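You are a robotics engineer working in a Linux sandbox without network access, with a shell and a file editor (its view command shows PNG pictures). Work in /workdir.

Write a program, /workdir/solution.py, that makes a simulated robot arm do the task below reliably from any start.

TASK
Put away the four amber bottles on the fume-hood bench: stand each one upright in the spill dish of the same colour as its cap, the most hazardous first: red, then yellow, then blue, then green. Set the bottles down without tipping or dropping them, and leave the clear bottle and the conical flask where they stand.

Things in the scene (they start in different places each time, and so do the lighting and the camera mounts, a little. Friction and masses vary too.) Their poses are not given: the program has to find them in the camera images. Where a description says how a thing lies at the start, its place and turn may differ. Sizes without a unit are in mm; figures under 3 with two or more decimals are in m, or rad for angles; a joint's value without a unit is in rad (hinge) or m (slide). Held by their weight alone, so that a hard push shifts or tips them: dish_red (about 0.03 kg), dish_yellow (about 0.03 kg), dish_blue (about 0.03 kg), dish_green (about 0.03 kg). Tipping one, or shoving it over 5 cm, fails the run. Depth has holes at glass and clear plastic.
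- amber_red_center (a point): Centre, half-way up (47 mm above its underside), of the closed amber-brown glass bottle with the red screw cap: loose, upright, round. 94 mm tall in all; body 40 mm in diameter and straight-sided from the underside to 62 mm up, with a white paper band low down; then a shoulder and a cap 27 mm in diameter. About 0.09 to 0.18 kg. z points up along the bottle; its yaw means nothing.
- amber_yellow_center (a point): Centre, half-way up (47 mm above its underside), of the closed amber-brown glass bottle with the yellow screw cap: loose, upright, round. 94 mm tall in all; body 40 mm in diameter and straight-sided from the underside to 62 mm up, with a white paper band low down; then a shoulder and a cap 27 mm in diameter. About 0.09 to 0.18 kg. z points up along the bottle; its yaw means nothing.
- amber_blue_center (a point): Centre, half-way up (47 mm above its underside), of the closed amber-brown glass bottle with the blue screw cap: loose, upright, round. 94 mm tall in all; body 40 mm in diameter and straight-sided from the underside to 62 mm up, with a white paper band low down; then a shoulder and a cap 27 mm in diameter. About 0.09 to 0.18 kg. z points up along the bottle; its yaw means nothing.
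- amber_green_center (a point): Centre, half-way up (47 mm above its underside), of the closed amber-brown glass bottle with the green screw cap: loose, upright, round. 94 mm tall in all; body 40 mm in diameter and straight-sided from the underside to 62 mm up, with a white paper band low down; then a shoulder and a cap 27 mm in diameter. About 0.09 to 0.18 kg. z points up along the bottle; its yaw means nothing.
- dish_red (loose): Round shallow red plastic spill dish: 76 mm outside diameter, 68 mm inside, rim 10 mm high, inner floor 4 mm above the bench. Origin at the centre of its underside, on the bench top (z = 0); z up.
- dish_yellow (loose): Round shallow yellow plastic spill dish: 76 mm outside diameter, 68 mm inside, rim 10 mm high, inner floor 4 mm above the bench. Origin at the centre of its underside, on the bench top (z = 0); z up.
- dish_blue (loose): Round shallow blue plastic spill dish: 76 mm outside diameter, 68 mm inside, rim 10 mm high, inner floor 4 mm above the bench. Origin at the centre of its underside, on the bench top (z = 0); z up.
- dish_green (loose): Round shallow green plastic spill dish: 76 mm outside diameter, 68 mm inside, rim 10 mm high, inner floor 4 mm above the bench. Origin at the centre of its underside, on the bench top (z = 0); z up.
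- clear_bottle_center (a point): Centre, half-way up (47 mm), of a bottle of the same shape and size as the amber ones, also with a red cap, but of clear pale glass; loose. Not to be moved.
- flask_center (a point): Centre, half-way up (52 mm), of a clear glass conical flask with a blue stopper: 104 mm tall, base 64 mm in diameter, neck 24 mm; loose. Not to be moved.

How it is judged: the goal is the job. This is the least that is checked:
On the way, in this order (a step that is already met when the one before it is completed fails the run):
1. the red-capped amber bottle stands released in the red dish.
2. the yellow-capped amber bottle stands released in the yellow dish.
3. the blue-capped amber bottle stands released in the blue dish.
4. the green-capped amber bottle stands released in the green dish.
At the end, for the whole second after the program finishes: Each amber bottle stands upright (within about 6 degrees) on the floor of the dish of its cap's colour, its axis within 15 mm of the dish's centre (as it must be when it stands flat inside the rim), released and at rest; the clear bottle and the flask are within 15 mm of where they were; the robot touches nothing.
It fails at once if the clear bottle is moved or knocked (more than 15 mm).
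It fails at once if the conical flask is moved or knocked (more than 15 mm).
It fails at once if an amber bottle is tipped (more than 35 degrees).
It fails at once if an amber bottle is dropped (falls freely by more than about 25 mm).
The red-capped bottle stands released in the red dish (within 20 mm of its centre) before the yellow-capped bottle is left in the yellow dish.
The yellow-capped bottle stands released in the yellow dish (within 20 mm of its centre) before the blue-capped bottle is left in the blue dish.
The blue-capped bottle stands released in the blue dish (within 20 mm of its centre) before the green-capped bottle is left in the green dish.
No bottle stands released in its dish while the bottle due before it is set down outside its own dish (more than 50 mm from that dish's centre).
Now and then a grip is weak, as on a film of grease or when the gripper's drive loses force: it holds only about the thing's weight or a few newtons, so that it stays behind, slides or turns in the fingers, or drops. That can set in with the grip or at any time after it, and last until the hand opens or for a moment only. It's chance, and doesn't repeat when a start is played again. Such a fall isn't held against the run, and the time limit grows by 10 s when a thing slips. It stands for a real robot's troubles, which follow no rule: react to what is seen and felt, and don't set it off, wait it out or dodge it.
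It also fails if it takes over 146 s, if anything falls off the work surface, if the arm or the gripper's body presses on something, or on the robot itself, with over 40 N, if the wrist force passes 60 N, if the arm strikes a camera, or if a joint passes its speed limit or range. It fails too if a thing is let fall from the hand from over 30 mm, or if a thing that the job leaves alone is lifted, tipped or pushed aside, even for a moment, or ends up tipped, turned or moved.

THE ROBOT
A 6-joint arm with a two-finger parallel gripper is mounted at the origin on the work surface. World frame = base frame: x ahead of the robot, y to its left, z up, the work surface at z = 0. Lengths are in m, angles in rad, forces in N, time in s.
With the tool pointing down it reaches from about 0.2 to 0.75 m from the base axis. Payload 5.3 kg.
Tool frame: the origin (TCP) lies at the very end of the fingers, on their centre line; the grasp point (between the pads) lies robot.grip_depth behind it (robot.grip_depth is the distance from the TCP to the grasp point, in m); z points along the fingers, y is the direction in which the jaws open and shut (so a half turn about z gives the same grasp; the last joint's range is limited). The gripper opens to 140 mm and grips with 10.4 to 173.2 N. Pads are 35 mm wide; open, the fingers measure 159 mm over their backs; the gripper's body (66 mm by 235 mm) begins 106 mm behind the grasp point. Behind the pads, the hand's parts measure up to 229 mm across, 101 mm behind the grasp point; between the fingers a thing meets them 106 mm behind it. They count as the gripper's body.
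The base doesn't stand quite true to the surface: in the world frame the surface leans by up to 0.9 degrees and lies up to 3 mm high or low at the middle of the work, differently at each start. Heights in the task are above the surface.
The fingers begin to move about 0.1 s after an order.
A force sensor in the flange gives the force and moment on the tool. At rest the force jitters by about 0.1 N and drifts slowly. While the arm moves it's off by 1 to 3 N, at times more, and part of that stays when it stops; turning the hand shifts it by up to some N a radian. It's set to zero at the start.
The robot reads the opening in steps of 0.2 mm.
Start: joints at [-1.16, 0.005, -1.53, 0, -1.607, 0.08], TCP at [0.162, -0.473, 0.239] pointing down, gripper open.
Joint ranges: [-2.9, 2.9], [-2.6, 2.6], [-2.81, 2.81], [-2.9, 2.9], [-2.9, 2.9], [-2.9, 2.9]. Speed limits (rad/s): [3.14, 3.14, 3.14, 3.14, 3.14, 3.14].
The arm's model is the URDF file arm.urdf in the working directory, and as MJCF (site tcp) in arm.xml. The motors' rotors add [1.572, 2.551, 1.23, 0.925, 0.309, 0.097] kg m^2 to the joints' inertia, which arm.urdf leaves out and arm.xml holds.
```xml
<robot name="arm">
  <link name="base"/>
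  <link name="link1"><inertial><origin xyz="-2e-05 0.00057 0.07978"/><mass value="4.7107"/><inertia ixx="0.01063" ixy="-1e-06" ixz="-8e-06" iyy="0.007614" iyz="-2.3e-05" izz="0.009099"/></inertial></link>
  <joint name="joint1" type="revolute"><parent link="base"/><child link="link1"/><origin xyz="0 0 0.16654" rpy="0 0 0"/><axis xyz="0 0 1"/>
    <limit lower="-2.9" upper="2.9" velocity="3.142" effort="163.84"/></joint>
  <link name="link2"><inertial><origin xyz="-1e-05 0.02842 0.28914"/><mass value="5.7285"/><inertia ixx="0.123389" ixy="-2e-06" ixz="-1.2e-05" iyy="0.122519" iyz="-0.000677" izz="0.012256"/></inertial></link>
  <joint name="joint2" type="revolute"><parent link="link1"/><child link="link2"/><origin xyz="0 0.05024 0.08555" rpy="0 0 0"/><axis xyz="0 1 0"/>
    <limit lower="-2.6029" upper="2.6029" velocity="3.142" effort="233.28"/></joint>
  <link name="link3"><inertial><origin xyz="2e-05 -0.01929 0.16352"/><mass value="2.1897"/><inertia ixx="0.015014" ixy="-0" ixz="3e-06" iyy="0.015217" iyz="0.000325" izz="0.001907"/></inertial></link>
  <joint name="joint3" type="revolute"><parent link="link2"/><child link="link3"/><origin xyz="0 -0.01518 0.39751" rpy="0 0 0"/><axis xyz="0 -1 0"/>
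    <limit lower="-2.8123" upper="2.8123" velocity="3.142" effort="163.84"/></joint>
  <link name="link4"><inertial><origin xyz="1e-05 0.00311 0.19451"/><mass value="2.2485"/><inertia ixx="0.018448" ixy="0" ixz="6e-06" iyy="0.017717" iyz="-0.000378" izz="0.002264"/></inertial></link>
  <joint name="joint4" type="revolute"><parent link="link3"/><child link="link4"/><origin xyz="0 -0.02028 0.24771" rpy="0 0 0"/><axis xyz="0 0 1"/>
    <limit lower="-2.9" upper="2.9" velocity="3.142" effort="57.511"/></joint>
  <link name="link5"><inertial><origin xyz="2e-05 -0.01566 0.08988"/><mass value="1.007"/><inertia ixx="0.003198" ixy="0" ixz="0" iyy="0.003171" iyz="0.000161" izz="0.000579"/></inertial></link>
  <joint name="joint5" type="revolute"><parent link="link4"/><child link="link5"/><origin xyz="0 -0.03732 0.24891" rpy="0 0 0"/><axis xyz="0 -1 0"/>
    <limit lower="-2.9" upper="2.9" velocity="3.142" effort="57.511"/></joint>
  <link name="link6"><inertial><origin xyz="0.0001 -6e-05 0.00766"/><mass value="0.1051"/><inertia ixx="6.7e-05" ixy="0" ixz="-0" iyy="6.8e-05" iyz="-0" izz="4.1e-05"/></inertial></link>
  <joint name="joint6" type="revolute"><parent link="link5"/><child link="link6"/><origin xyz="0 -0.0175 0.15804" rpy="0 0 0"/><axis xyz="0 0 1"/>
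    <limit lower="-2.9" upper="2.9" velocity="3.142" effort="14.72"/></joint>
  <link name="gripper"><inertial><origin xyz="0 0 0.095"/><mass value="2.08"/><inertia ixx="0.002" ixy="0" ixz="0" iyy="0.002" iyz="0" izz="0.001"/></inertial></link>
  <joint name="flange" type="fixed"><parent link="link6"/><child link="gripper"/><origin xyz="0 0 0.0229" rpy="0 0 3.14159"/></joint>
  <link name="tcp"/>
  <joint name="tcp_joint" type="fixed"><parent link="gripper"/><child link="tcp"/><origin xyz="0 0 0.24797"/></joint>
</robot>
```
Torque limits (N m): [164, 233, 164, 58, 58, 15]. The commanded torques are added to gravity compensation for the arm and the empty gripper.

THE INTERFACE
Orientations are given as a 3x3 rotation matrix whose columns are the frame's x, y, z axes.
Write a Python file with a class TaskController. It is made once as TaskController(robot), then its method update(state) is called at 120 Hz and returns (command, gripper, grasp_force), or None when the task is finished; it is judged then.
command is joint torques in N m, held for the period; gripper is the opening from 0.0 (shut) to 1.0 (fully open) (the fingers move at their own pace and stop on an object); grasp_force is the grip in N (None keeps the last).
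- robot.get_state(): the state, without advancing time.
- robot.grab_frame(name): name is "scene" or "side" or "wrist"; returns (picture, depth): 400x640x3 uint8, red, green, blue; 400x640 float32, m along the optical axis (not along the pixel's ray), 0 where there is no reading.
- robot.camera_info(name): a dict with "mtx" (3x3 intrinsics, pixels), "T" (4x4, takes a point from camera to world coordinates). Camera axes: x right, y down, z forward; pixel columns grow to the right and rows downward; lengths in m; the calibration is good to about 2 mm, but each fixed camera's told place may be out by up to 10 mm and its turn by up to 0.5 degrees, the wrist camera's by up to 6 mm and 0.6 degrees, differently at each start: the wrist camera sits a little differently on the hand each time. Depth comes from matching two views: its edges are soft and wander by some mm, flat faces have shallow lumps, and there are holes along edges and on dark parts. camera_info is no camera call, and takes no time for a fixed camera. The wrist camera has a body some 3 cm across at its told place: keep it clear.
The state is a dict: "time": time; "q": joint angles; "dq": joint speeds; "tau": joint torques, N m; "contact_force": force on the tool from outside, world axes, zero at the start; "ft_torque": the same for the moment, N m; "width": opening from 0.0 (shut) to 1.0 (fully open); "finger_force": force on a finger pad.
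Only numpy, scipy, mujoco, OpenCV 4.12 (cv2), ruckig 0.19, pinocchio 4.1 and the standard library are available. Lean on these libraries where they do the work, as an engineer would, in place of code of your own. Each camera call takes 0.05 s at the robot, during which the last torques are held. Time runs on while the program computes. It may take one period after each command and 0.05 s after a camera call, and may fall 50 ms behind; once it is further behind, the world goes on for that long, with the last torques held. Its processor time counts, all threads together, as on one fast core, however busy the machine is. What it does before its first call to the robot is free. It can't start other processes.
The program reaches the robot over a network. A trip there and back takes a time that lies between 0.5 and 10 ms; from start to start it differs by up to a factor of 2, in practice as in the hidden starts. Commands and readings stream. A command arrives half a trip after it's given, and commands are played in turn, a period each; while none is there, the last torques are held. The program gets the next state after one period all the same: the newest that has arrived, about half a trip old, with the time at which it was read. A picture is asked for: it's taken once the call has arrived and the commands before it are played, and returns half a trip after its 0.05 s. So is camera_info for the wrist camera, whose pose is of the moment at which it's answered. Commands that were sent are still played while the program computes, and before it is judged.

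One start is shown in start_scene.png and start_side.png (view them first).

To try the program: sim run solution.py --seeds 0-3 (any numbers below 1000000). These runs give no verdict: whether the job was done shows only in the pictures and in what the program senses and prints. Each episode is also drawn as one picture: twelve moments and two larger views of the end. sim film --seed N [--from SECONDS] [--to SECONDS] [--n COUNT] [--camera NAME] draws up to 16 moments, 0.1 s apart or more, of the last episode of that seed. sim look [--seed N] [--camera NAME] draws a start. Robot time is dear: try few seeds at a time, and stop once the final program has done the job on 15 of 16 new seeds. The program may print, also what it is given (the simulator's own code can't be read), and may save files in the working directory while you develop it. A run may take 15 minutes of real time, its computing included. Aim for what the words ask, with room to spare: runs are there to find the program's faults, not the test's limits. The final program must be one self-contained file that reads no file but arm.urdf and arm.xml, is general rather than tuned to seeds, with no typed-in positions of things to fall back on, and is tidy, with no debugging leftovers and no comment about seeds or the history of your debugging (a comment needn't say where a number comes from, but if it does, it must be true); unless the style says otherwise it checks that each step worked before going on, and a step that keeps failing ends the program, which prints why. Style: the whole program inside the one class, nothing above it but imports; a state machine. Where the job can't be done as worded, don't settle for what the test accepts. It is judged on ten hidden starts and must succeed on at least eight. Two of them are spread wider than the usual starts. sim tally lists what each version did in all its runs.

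View /workdir/start_scene.png

View /workdir/start_side.png

```bash
cd /workdir; ls -la; cat arm.xml; sim --help; sim run --help; nproc
```

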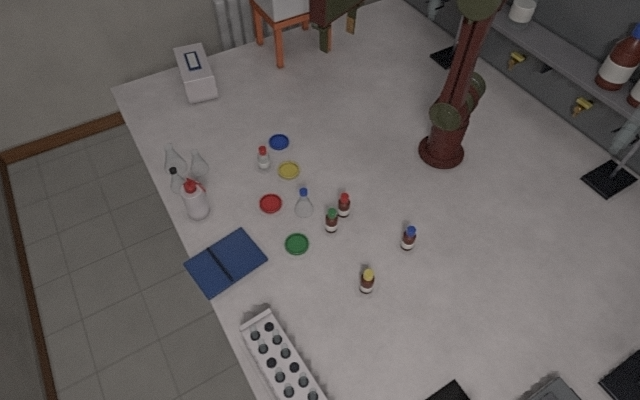

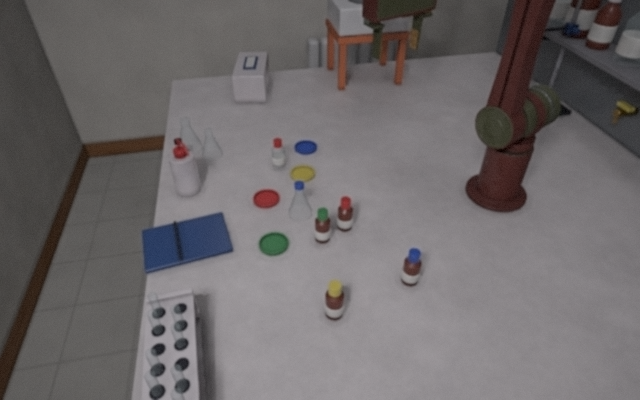

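```text
total 644
drwxr-xr-x  3 agent agent   4096 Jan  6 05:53 .
drwxr-xr-x 23 root  root    4096 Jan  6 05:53 ..
-rw-r--r--  1 agent agent   3051 Jan  1  1970 arm.urdf
-rw-r--r--  1 agent agent   2087 Jan  1  1970 arm.xml
drwxr-xr-x  2 agent agent   4096 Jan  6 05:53 pics
-rw-r--r--  1 agent agent 328841 Jan  1  1970 start_scene.png
-rw-r--r--  1 agent agent 304467 Jan  1  1970 start_side.png
<mujoco model="arm">
  <compiler angle="radian" eulerseq="XYZ"/>
  <worldbody>
    <body name="link1" pos="0 0 0.16654" euler="0 0 0">
      <joint name="joint1" axis="0 0 1" range="-2.9 2.9" armature="1.57"/>
      <inertial pos="-2e-05 0.00057 0.07978" mass="4.7107" fullinertia="0.01063 0.007614 0.009099 -1e-06 -8e-06 -2.3e-05"/>
      <body name="link2" pos="0 0.05024 0.08555" euler="0 0 0">
        <joint name="joint2" axis="0 1 0" range="-2.6029 2.6029" armature="2.55"/>
        <inertial pos="-1e-05 0.02842 0.28914" mass="5.7285" fullinertia="0.123389 0.122519 0.012256 -2e-06 -1.2e-05 -0.000677"/>
        <body name="link3" pos="0 -0.01518 0.39751" euler="0 0 0">
          <joint name="joint3" axis="0 -1 0" range="-2.8123 2.8123" armature="1.23"/>
          <inertial pos="2e-05 -0.01929 0.16352" mass="2.1897" fullinertia="0.015014 0.015217 0.001907 -0 3e-06 0.000325"/>
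          <body name="link4" pos="0 -0.02028 0.24771" euler="0 0 0">
            <joint name="joint4" axis="0 0 1" range="-2.9 2.9" armature="0.925"/>
            <inertial pos="1e-05 0.00311 0.19451" mass="2.2485" fullinertia="0.018448 0.017717 0.002264 0 6e-06 -0.000378"/>
            <body name="link5" pos="0 -0.03732 0.24891" euler="0 0 0">
              <joint name="joint5" axis="0 -1 0" range="-2.9 2.9" armature="0.309"/>
              <inertial pos="2e-05 -0.01566 0.08988" mass="1.007" fullinertia="0.003198 0.003171 0.000579 0 0 0.000161"/>
              <body name="link6" pos="0 -0.0175 0.15804" euler="0 0 0">
                <joint name="joint6" axis="0 0 1" range="-2.9 2.9" armature="0.0973"/>
                <inertial pos="0.0001 -6e-05 0.00766" mass="0.1051" fullinertia="6.7e-05 6.8e-05 4.1e-05 0 -0 -0"/>
                <body name="gripper" pos="0 0 0.0229" euler="0 0 3.14159">
                  <inertial pos="0 0 0.095" mass="2.08" diaginertia="0.002 0.002 0.001"/>
                  <site name="tcp" pos="0 0 0.24797"/>
                </body>
              </body>
            </body>
          </body>
        </body>
      </body>
    </body>
  </worldbody>
</mujoco>usage: sim [-h] {run,look,film,tally} ...

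positional arguments:
  {run,look,film,tally}

options:
  -h, --help            show this help message and exit
usage: sim run [-h] [--seeds SEEDS] [--film] program

positional arguments:
  program

options:
  -h, --help     show this help message and exit
  --seeds SEEDS
  --film
4
```

```bash
cd /workdir; sim look --help; sim film --help; for s in 1 2 3 4 5 6; do sim look --seed $s; done; sim look --seed 1 --camera wrist; ls pics
```

```text
usage: sim look [-h] [--seed SEED] [--camera CAMERA]

options:
  -h, --help       show this help message and exit
  --seed SEED
  --camera CAMERA
usage: sim film [-h] [--seed SEED] [--from START] [--to STOP] [--n N]
                [--camera CAMERA]

options:
  -h, --help       show this help message and exit
  --seed SEED
  --from START
  --to STOP
  --n N
  --camera CAMERA
picture: /workdir/pics/look_1.png
picture: /workdir/pics/look_2.png
picture: /workdir/pics/look_3.png
picture: /workdir/pics/look_4.png
picture: /workdir/pics/look_5.png
picture: /workdir/pics/look_6.png
picture: /workdir/pics/look_7.png
look_1.png
look_2.png
look_3.png
look_4.png
look_5.png
look_6.png
look_7.png
```

```bash
cd /workdir; python -c "
import cv2,numpy as np
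I=[cv2.imread(f'pics/look_{i}.png') for i in range(1,8)]
print([i.shape for i in I])
cv2.imwrite('m.png',np.vstack([np.hstack(I[0:2]),np.hstack(I[2:4]),np.hstack(I[4:6])]))"
```

View /workdir/m.png

View /workdir/pics/look_7.png

```text
[(400, 640, 3), (400, 640, 3), (400, 640, 3), (400, 640, 3), (400, 640, 3), (400, 640, 3), (400, 640, 3)]
```

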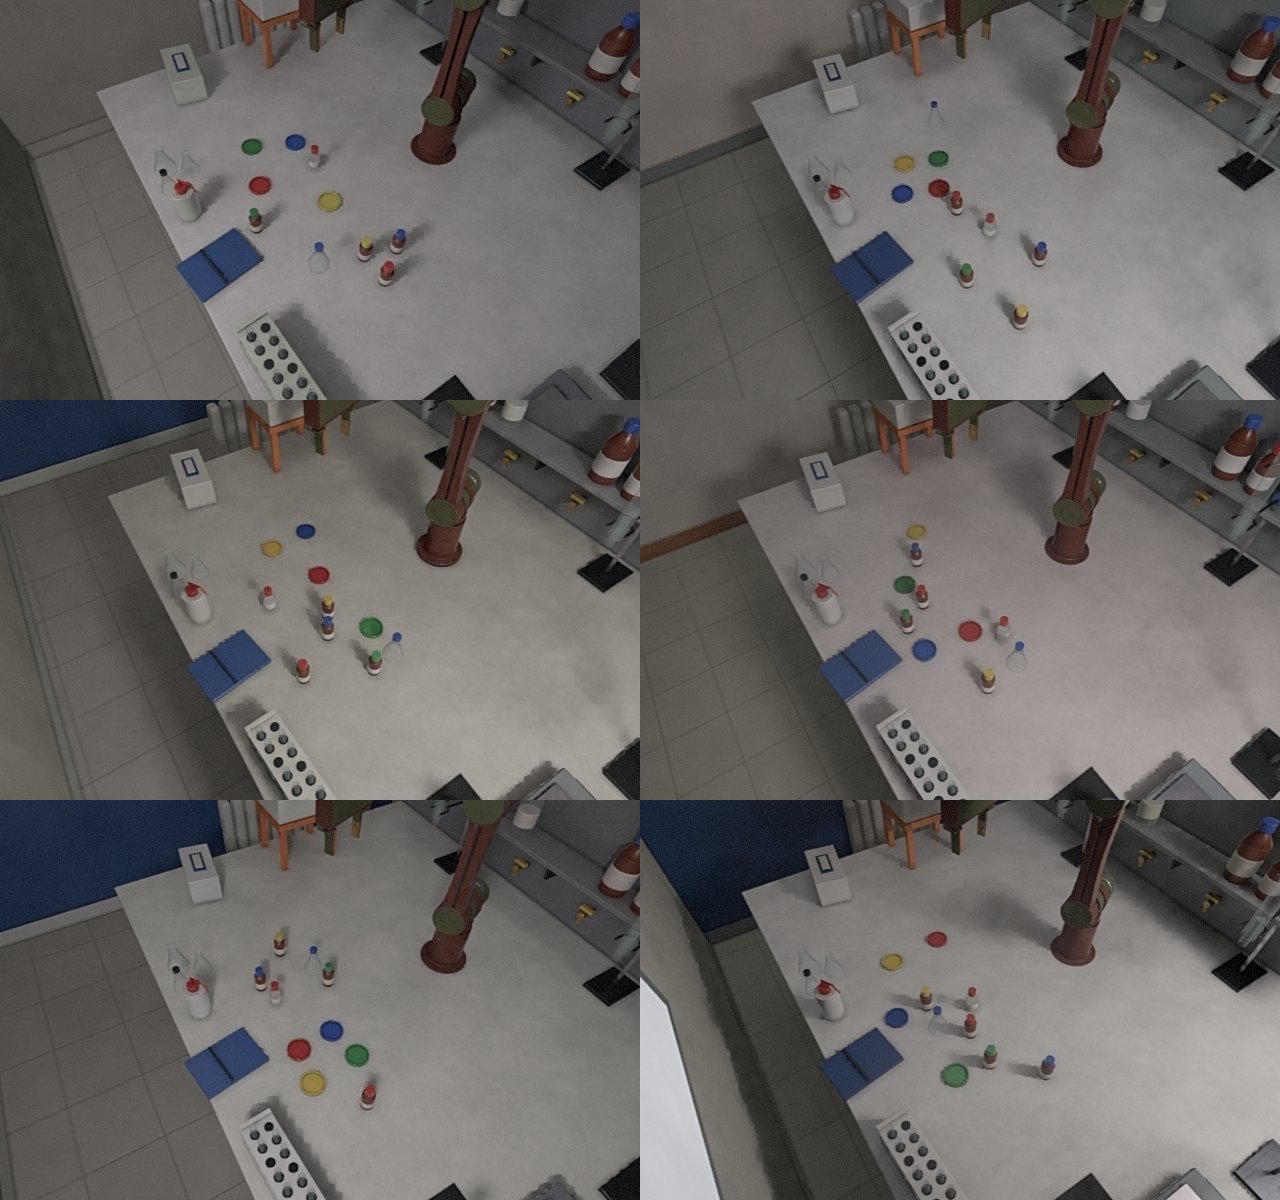

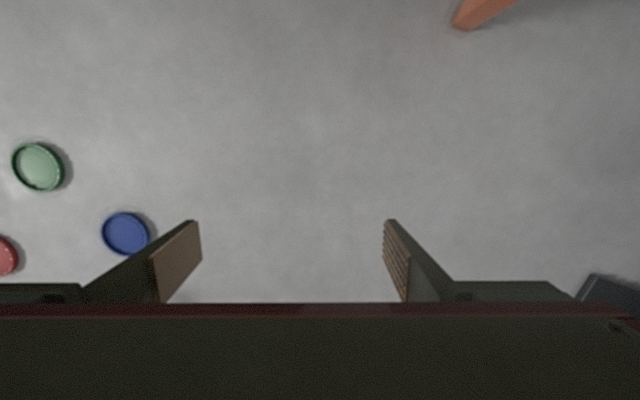

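```bash
cd /workdir; mkdir -p data; cat > probe.py <<'E'
import numpy as np, mujoco, pickle, time, os
from scipy.spatial.transform import Rotation as Rot
class TaskController:
    def __init__(s, robot):
        s.r=robot; s.m=mujoco.MjModel.from_xml_path('arm.xml'); s.d=mujoco.MjData(s.m)
        st=robot.get_state(); print(st, robot.grip_depth); s.q=np.array(st['q']); s.dq=np.zeros(6); s.ddq=np.zeros(6); s.I=np.zeros(6)
        s.g=s.run(); s.log=[]; s.fr=[]; s.w=1.0
    def fk(s,q):
        s.d.qpos[:]=q; mujoco.mj_kinematics(s.m,s.d); mujoco.mj_comPos(s.m,s.d); return s.d.site_xpos[0].copy(), s.d.site_xmat[0].reshape(3,3).copy()
    def ik(s,p,R,q):
        q=q.copy(); J=np.zeros((6,6))
        for i in range(100):
            a,b=s.fk(q); e=np.r_[p-a,Rot.from_matrix(R@b.T).as_rotvec()]
            mujoco.mj_jacSite(s.m,s.d,J[:3],J[3:],0); dq=np.linalg.solve(J,e); q+=dq*min(1,.2/(abs(dq).max()+1e-9))
        return q
    def snap(s,n):
        t=s.r.get_state()['time']; im,de=s.r.grab_frame(n); ci=s.r.camera_info(n); st=s.r.get_state(); p,R=s.fk(st['q'])
        H=np.eye(4);H[:3,:3]=R;H[:3,3]=p
        s.fr.append(dict(n=n,im=im,de=de,K=ci['mtx'],T=ci['T'],H=H,q=st['q']))
        if len(s.fr)<4: print(n,t,st['time'],ci,np.linalg.inv(H)@ci['T'],H)
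    def move(s,q1,T):
        q0=s.q.copy(); t0=s.st['time']
        while True:
            u=min(1,(s.st['time']-t0)/T); D=q1-q0
            s.q=q0+D*(10*u**3-15*u**4+6*u**5); s.dq=D*(30*u**2-60*u**3+30*u**4)/T; s.ddq=D*(60*u-180*u**2+120*u**3)/T**2
            yield
            if u>=1: break
        for i in range(50): yield
    def run(s):
        for n in ['scene','side','wrist']:
            s.snap(n)
            for i in range(10): yield
        for p in [(.35,-.25,.28),(.35,0,.28),(.35,.25,.28),(.45,.0,.16)]:
            q=s.ik(np.array(p),np.diag([-1.,1,-1]),s.q); print(q)
            yield from s.move(q,1.5); s.snap('wrist'); print(s.st['q']-s.q,s.st['contact_force'])
        for w in (0.5,0.):
            s.w=w
            for i in range(150): yield
            s.snap('wrist')
        pickle.dump((s.fr,s.log),open('data/p%d.pkl'%len(os.listdir('data')),'wb'))
    def update(s,st):
        s.st=st
        try: next(s.g)
        except StopIteration: return None
        s.d.qpos[:]=st['q']; s.d.qvel[:]=s.dq; s.m.opt.gravity[:]=0; mujoco.mj_forward(s.m,s.d); M=np.zeros((6,6)); 
        for i in range(6): mujoco.mj_mulM(s.m,s.d,M[i],np.eye(6)[i])
        e=s.q-st['q']; s.I+=e/120
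        tau=M@(s.ddq+400*e+36*(s.dq-st['dq'])+1500*s.I)+s.d.qfrc_bias
        s.log.append(np.r_[st['time'],s.q,st['q'],s.dq,st['dq'],tau,st['contact_force'],st['width'],s.w,st['finger_force'],s.I@M*1500])
        return tau,s.w,40
E
time sim run probe.py --seeds 1-3
```

```text
seed 1: ran (12.06 s)
  peaks (forces smoothed over 0.04 s; joint_speed as a share of its limit): {'wrist_N': 2.37, 'joint_speed': 1.02}
  printed:
    {'time': 0.0, 'q': array([-1.15980444e+00,  5.59261221e-03, -1.53022365e+00,  1.46671949e-04,
           -1.60669707e+00,  8.02037056e-02]), 'dq': array([-3.94482334e-04,  4.11144036e-04, -1.81225991e-03, -9.71925687e-05,
            2.26959185e-03,  1.75459297e-03]), 'tau': array([  0.38001891, -28.35008741,  28.39501828,  -1.59056243,
             0.05859891,   0.04288045]), 'contact_force': array([0., 0., 0.]), 'ft_torque': array([0.00572552, 0.00381679, 0.00215744]), 'finger_force': 0.0, 'width': 1.0004276550249467} 0.0115
    scene 0.0 0.05 {'mtx': array([[433.11870522,   0.        , 317.9089211 ],
           [  0.        , 433.11870522, 197.43454888],
           [  0.        ,   0.        ,   1.        ]]), 'T': array([[-0.84292656,  0.4182194 , -0.338478  ,  0.97056615],
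           [ 0.53781715,  0.67260228, -0.50829016,  0.69838774],
           [ 0.01508427, -0.61049054, -0.79187989,  1.13536337],
           [ 0.        ,  0.        ,  0.        ,  1.        ]])} [[-0.7824551  -0.49972246  0.37153932 -0.84586891]
     [ 0.62254053 -0.61395715  0.48528332 -1.14479617]
     [-0.01439775  0.6110107   0.7914914  -0.89643745]
     [ 0.          0.          0.          1.        ]] [[ 3.24800673e-01 -9.45782464e-01 -2.29652844e-04  1.62370932e-01]
     [-9.45782024e-01 -3.24800744e-01  9.16550011e-04 -4.72628888e-01]
     [-9.41448343e-04 -8.04945286e-05 -9.99999554e-01  2.38037827e-01]
     [ 0.00000000e+00  0.00000000e+00  0.00000000e+00  1.00000000e+00]]
    side 0.1333 0.1833 {'mtx': array([[440.08582758,   0.        , 317.54521077],
           [  0.        , 440.08582758, 196.64883203],
           [  0.        ,   0.        ,   1.        ]]), 'T': array([[-0.97684543,  0.13644817, -0.16478747,  0.70123658],
           [ 0.21390537,  0.60781904, -0.7647225 ,  0.8707384 ],
           [-0.00418403, -0.7822646 , -0.62293225,  0.77954247],
           [ 0.        ,  0.        ,  0.        ,  1.        ]])} [[-0.51958166 -0.52978236  0.67034734 -1.09602926]
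     [ 0.8544083  -0.32640411  0.40428555 -0.94601821]
     [ 0.00462077  0.78280969  0.62224404 -0.54036863]
     [ 0.          0.          0.          1.        ]] [[ 3.24798297e-01 -9.45783278e-01 -2.38847617e-04  1.62367743e-01]
     [-9.45782804e-01 -3.24798374e-01  9.51028677e-04 -4.72618496e-01]
     [-9.77044338e-04 -8.29945258e-05 -9.99999519e-01  2.38024718e-01]
     [ 0.00000000e+00  0.00000000e+00  0.00000000e+00  1.00000000e+00]]
    wrist 0.2667 0.325 {'mtx': array([[288.20856754,   0.        , 320.96411621],
           [  0.        , 288.20856754, 198.12018818],
           [  0.        ,   0.        ,   1.        ]]), 'T': array([[-9.45449995e-01, -3.14193676e-01, -8.60618387e-02,
             1.72822055e-01],
           [-3.25766071e-01,  9.11144418e-01,  2.52373368e-01,
            -5.62839912e-01],
           [-8.79352437e-04,  2.66642427e-01, -9.63795125e-01,
             4.45768033e-01],
           [ 0.00000000e+00,  0.00000000e+00,  0.00000000e+00,
             1.00000000e+00]])} [[ 1.01571661e-03 -9.64050156e-01 -2.65718393e-01  8.85179607e-02]
     [ 9.99999175e-01  1.18801057e-03 -4.87681701e-04  1.94037586e-02]
     [ 7.85825880e-04 -2.65717679e-01  9.64050568e-01 -2.07825440e-01]
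     [ 0.00000000e+00  0.00000000e+00  0.00000000e+00  1.00000000e+00]] [[ 3.24806367e-01 -9.45780510e-01 -2.24109104e-04  1.62375979e-01]
     [-9.45780050e-01 -3.24806431e-01  9.37513531e-04 -4.72624086e-01]
     [-9.59474104e-04 -9.25524445e-05 -9.99999535e-01  2.38029416e-01]
     [ 0.00000000e+00  0.00000000e+00  0.00000000e+00  1.00000000e+00]]
    [-5.27023396e-01 -1.62119412e-01 -1.60262436e+00 -4.04183402e-17
     -1.70108770e+00  2.61457191e+00]
    [ 0.00110716 -0.00031394 -0.00030267  0.00015243 -0.00020832  0.01632984] [-11.80028415   3.64032763  -0.46735518]
    [ 1.14651013e-01 -3.64020971e-01 -1.76208224e+00  1.88191582e-18
     -1.74353138e+00  3.25624632e+00]
    [ 1.10089384e-03 -4.26328734e-04 -4.52790120e-04  1.65213457e-04
      6.80738278e-05 -3.56174170e-01] [-10.1000154    1.61987613  -0.90235828]
    [ 7.13475576e-01 -1.62119412e-01 -1.60262436e+00  1.91668905e-17
     -1.70108770e+00  3.85507088e+00]
    [ 9.81924199e-04  3.92276919e-04  3.13133057e-04  1.60936165e-04
      3.01012997e-05 -9.54986438e-01] [-6.59103977 -1.23432796 -0.31715973]
    [ 8.90956049e-02 -1.13423502e-01 -1.80155176e+00  1.50912648e-18
     -1.45346440e+00  3.23069091e+00]
    [-1.35864393e-03 -8.66607349e-05 -3.63608206e-04  1.62381096e-04
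      1.01229254e-03 -3.30598136e-01] [-9.90275902  1.78973406 -0.44516965]
seed 2: ran (12.07 s)
  peaks (forces smoothed over 0.04 s; joint_speed as a share of its limit): {'wrist_N': 2.41, 'joint_speed': 1.02}
  printed:
    {'time': 0.0, 'q': array([-1.15978442e+00,  5.59172414e-03, -1.53021866e+00,  1.65467501e-04,
           -1.60670743e+00,  8.02097244e-02]), 'dq': array([-0.00065476, -0.00089394,  0.00130123,  0.00074472,  0.00125921,
           -0.00160506]), 'tau': array([ -0.17875692, -28.22363781,  28.39302532,  -1.71960939,
             0.04041926,  -0.03315946]), 'contact_force': array([0., 0., 0.]), 'ft_torque': array([-8.78931801e-05,  8.31792514e-04,  6.27249288e-04]), 'finger_force': 0.0, 'width': 1.0004276550249467} 0.0115
    scene 0.0 0.05 {'mtx': array([[433.11870522,   0.        , 317.9089211 ],
           [  0.        , 433.11870522, 197.43454888],
           [  0.        ,   0.        ,   1.        ]]), 'T': array([[-0.84319043,  0.43227687, -0.31963511,  0.96583997],
           [ 0.53752319,  0.6668753 , -0.51608736,  0.71857101],
           [-0.00993587, -0.60697121, -0.79466171,  1.17156115],
           [ 0.        ,  0.        ,  0.        ,  1.        ]])} [[-0.78224285 -0.48972598  0.3850514  -0.86653212]
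     [ 0.62288296 -0.62538356  0.47001299 -1.14689445]
     [ 0.01062724  0.60750626  0.79424379 -0.93258045]
     [ 0.          0.          0.          1.        ]] [[ 3.24806520e-01 -9.45780459e-01 -2.18086874e-04  1.62381510e-01]
     [-9.45779993e-01 -3.24806578e-01  9.44128286e-04 -4.72616120e-01]
     [-9.63774135e-04 -1.00396822e-04 -9.99999531e-01  2.38030852e-01]
     [ 0.00000000e+00  0.00000000e+00  0.00000000e+00  1.00000000e+00]]
    side 0.1333 0.1833 {'mtx': array([[440.08582758,   0.        , 317.54521077],
           [  0.        , 440.08582758, 196.64883203],
           [  0.        ,   0.        ,   1.        ]]), 'T': array([[-0.9852547 ,  0.10870497, -0.13212269,  0.68756063],
           [ 0.17108647,  0.63322984, -0.75481746,  0.86720482],
           [ 0.00161162, -0.76629185, -0.64249062,  0.8147397 ],
           [ 0.        ,  0.        ,  0.        ,  1.        ]])} [[-0.48183823 -0.56283815  0.67159894 -1.09714395]
     [ 0.87625934 -0.30842584  0.37019329 -0.93195435]
     [-0.00122044  0.76686812  0.64180354 -0.57555666]
     [ 0.          0.          0.          1.        ]] [[ 3.24816619e-01 -9.45776987e-01 -2.31989896e-04  1.62376717e-01]
     [-9.45776514e-01 -3.24816690e-01  9.50454926e-04 -4.72615448e-01]
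     [-9.74272587e-04 -8.93129607e-05 -9.99999521e-01  2.38031169e-01]
     [ 0.00000000e+00  0.00000000e+00  0.00000000e+00  1.00000000e+00]]
    wrist 0.2667 0.325 {'mtx': array([[288.20856754,   0.        , 320.96411621],
           [  0.        , 288.20856754, 198.12018818],
           [  0.        ,   0.        ,   1.        ]]), 'T': array([[-9.45446567e-01, -3.14206094e-01, -8.60541636e-02,
             1.72838727e-01],
           [-3.25775988e-01,  9.11139648e-01,  2.52377787e-01,
            -5.62835040e-01],
           [-8.91278427e-04,  2.66644092e-01, -9.63794653e-01,
             4.45762876e-01],
           [ 0.00000000e+00,  0.00000000e+00,  0.00000000e+00,
             1.00000000e+00]])} [[ 1.02338153e-03 -9.64053132e-01 -2.65707569e-01  8.85231564e-02]
     [ 9.99999153e-01  1.20037637e-03 -5.03734000e-04  1.93889650e-02]
     [ 8.04575428e-04 -2.65706828e-01  9.64053543e-01 -2.07821648e-01]
     [ 0.00000000e+00  0.00000000e+00  0.00000000e+00  1.00000000e+00]] [[ 3.24809059e-01 -9.45779583e-01 -2.34799563e-04  1.62374494e-01]
     [-9.45779112e-01 -3.24809133e-01  9.47562208e-04 -4.72617051e-01]
     [-9.72450032e-04 -8.57082670e-05 -9.99999523e-01  2.38029074e-01]
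     [ 0.00000000e+00  0.00000000e+00  0.00000000e+00  1.00000000e+00]]
    [-5.27023396e-01 -1.62119412e-01 -1.60262436e+00  2.48615888e-17
     -1.70108770e+00  2.61457191e+00]
    [ 0.00112429 -0.00032146 -0.00026832  0.0001674  -0.00021546  0.01638068] [-4.47612682 -1.01379333 -0.51628781]
    [ 1.14651013e-01 -3.64020971e-01 -1.76208224e+00  4.17488922e-18
     -1.74353138e+00  3.25624632e+00]
    [ 1.12599911e-03 -4.04570725e-04 -4.62039111e-04  1.74332106e-04
      6.04387527e-05 -3.56158754e-01] [-3.59194449 -1.70723416 -0.18093139]
    [ 7.13475576e-01 -1.62119412e-01 -1.60262436e+00 -9.62918315e-17
     -1.70108770e+00  3.85507088e+00]
    [ 1.02602802e-03  3.81099339e-04  3.31069518e-04  1.66985467e-04
      5.96175720e-06 -9.54986811e-01] [-1.964224   -1.84242931 -0.24933111]
    [ 8.90956049e-02 -1.13423502e-01 -1.80155176e+00 -6.30272180e-18
     -1.45346440e+00  3.23069091e+00]
    [-1.40978183e-03 -5.06615370e-05 -3.30690837e-04  1.64013543e-04
      1.00953249e-03 -3.30601968e-01] [-3.62130229 -1.00779813 -0.5367183 ]
seed 3: ran (12.07 s)
  peaks (forces smoothed over 0.04 s; joint_speed as a share of its limit): {'wrist_N': 2.4, 'joint_speed': 1.02}
  printed:
    {'time': 0.0, 'q': array([-1.15978774e+00,  5.59368076e-03, -1.53022561e+00,  1.70610573e-04,
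           -1.60668387e+00,  8.01997845e-02]), 'dq': array([-0.00099982,  0.00108687,  0.00019913,  0.00116097, -0.00041701,
           -0.00111477]), 'tau': array([-4.31553460e-01, -2.87027532e+01,  2.83254794e+01, -1.72707009e+00,
           -7.53906849e-03, -6.72419040e-03]), 'contact_force': array([0., 0., 0.]), 'ft_torque': array([-0.00450738,  0.00070598,  0.00343609]), 'finger_force': 0.0, 'width': 1.0004276550249467} 0.0115
    scene 0.0 0.05 {'mtx': array([[433.11870522,   0.        , 317.9089211 ],
           [  0.        , 433.11870522, 197.43454888],
           [  0.        ,   0.        ,   1.        ]]), 'T': array([[-0.84685605,  0.43318256, -0.30852504,  0.95263345],
           [ 0.53154927,  0.67084887, -0.51712393,  0.70974693],
           [-0.01703539, -0.60192579, -0.7983703 ,  1.17331306],
           [ 0.        ,  0.        ,  0.        ,  1.        ]])} [[-0.7777858  -0.49321205  0.38960379 -0.86243694]
     [ 0.62828028 -0.62754423  0.45983924 -1.13154338]
     [ 0.01769536  0.60243682  0.7979704  -0.93437167]
     [ 0.          0.          0.          1.        ]] [[ 3.24819225e-01 -9.45776097e-01 -2.14148408e-04  1.62382772e-01]
     [-9.45775673e-01 -3.24819283e-01  9.00424783e-04 -4.72630724e-01]
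     [-9.21159769e-04 -8.99389251e-05 -9.99999572e-01  2.38045583e-01]
     [ 0.00000000e+00  0.00000000e+00  0.00000000e+00  1.00000000e+00]]
    side 0.1333 0.1833 {'mtx': array([[440.08582758,   0.        , 317.54521077],
           [  0.        , 440.08582758, 196.64883203],
           [  0.        ,   0.        ,   1.        ]]), 'T': array([[-0.98326684,  0.11683106, -0.13977421,  0.6601861 ],
           [ 0.1819447 ,  0.59156584, -0.78545909,  0.88020356],
           [-0.00908037, -0.79774705, -0.60292386,  0.77324888],
           [ 0.        ,  0.        ,  0.        ,  1.        ]])} [[-0.49144274 -0.52078045  0.69804853 -1.11829406]
     [ 0.87085847 -0.30256178  0.38737823 -0.91027302]
     [ 0.0094638   0.7982757   0.60221786 -0.53406078]
     [ 0.          0.          0.          1.        ]] [[ 3.24806835e-01 -9.45780351e-01 -2.16569417e-04  1.62381650e-01]
     [-9.45779892e-01 -3.24806892e-01  9.37027355e-04 -4.72618999e-01]
     [-9.56565300e-04 -9.95258898e-05 -9.99999538e-01  2.38028028e-01]
     [ 0.00000000e+00  0.00000000e+00  0.00000000e+00  1.00000000e+00]]
    wrist 0.2667 0.325 {'mtx': array([[288.20856754,   0.        , 320.96411621],
           [  0.        , 288.20856754, 198.12018818],
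           [  0.        ,   0.        ,   1.        ]]), 'T': array([[-9.45445216e-01, -3.14211287e-01, -8.60500509e-02,
             1.72836842e-01],
           [-3.25779893e-01,  9.11137327e-01,  2.52381126e-01,
            -5.62836823e-01],
           [-8.97585239e-04,  2.66645905e-01, -9.63794146e-01,
             4.45764441e-01],
           [ 0.00000000e+00,  0.00000000e+00,  0.00000000e+00,
             1.00000000e+00]])} [[ 1.02430375e-03 -9.64049056e-01 -2.65722352e-01  8.85227991e-02]
     [ 9.99999152e-01  1.20112484e-03 -5.02932446e-04  1.93955376e-02]
     [ 8.04017269e-04 -2.65721612e-01  9.64049469e-01 -2.07819789e-01]
     [ 0.00000000e+00  0.00000000e+00  0.00000000e+00  1.00000000e+00]] [[ 3.24812094e-01 -9.45778544e-01 -2.23930388e-04  1.62380913e-01]
     [-9.45778084e-01 -3.24812158e-01  9.37078913e-04 -4.72619250e-01]
     [-9.59004442e-04 -9.25861105e-05 -9.99999536e-01  2.38031438e-01]
     [ 0.00000000e+00  0.00000000e+00  0.00000000e+00  1.00000000e+00]]
    [-5.27023396e-01 -1.62119412e-01 -1.60262436e+00 -1.40802113e-17
     -1.70108770e+00  2.61457191e+00]
    [ 0.00111598 -0.00029717 -0.00025049  0.00016824 -0.00023756  0.01634137] [-0.4514464  -3.92938359 -1.27326764]
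    [ 1.14651013e-01 -3.64020971e-01 -1.76208224e+00  6.52402997e-18
     -1.74353138e+00  3.25624632e+00]
    [ 1.10991688e-03 -4.18524925e-04 -4.83939899e-04  1.64622350e-04
      5.02925151e-05 -3.56164201e-01] [ 0.06057552 -2.97873687 -0.89089506]
    [ 7.13475576e-01 -1.62119412e-01 -1.60262436e+00  3.45579091e-17
     -1.70108770e+00  3.85507088e+00]
    [ 1.03381159e-03  4.09922153e-04  3.08663801e-04  1.58720588e-04
      2.34973882e-05 -9.54993956e-01] [ 1.01183106 -2.14377723 -0.69837891]
    [ 8.90956049e-02 -1.13423502e-01 -1.80155176e+00  1.56696222e-17
     -1.45346440e+00  3.23069091e+00]
    [-1.36951886e-03 -9.46068611e-05 -3.17212894e-04  1.62521941e-04
      1.00678085e-03 -3.30603729e-01] [ 0.30354082 -2.98552162 -0.63538091]
seed 1 drawn, picture: /workdir/pics/film_3_1.png
seed 2 drawn, picture: /workdir/pics/film_3_2.png
seed 3 drawn, picture: /workdir/pics/film_3_3.png
3 run

real	0m13.568s
user	0m0.028s
sys	0m0.004s
```

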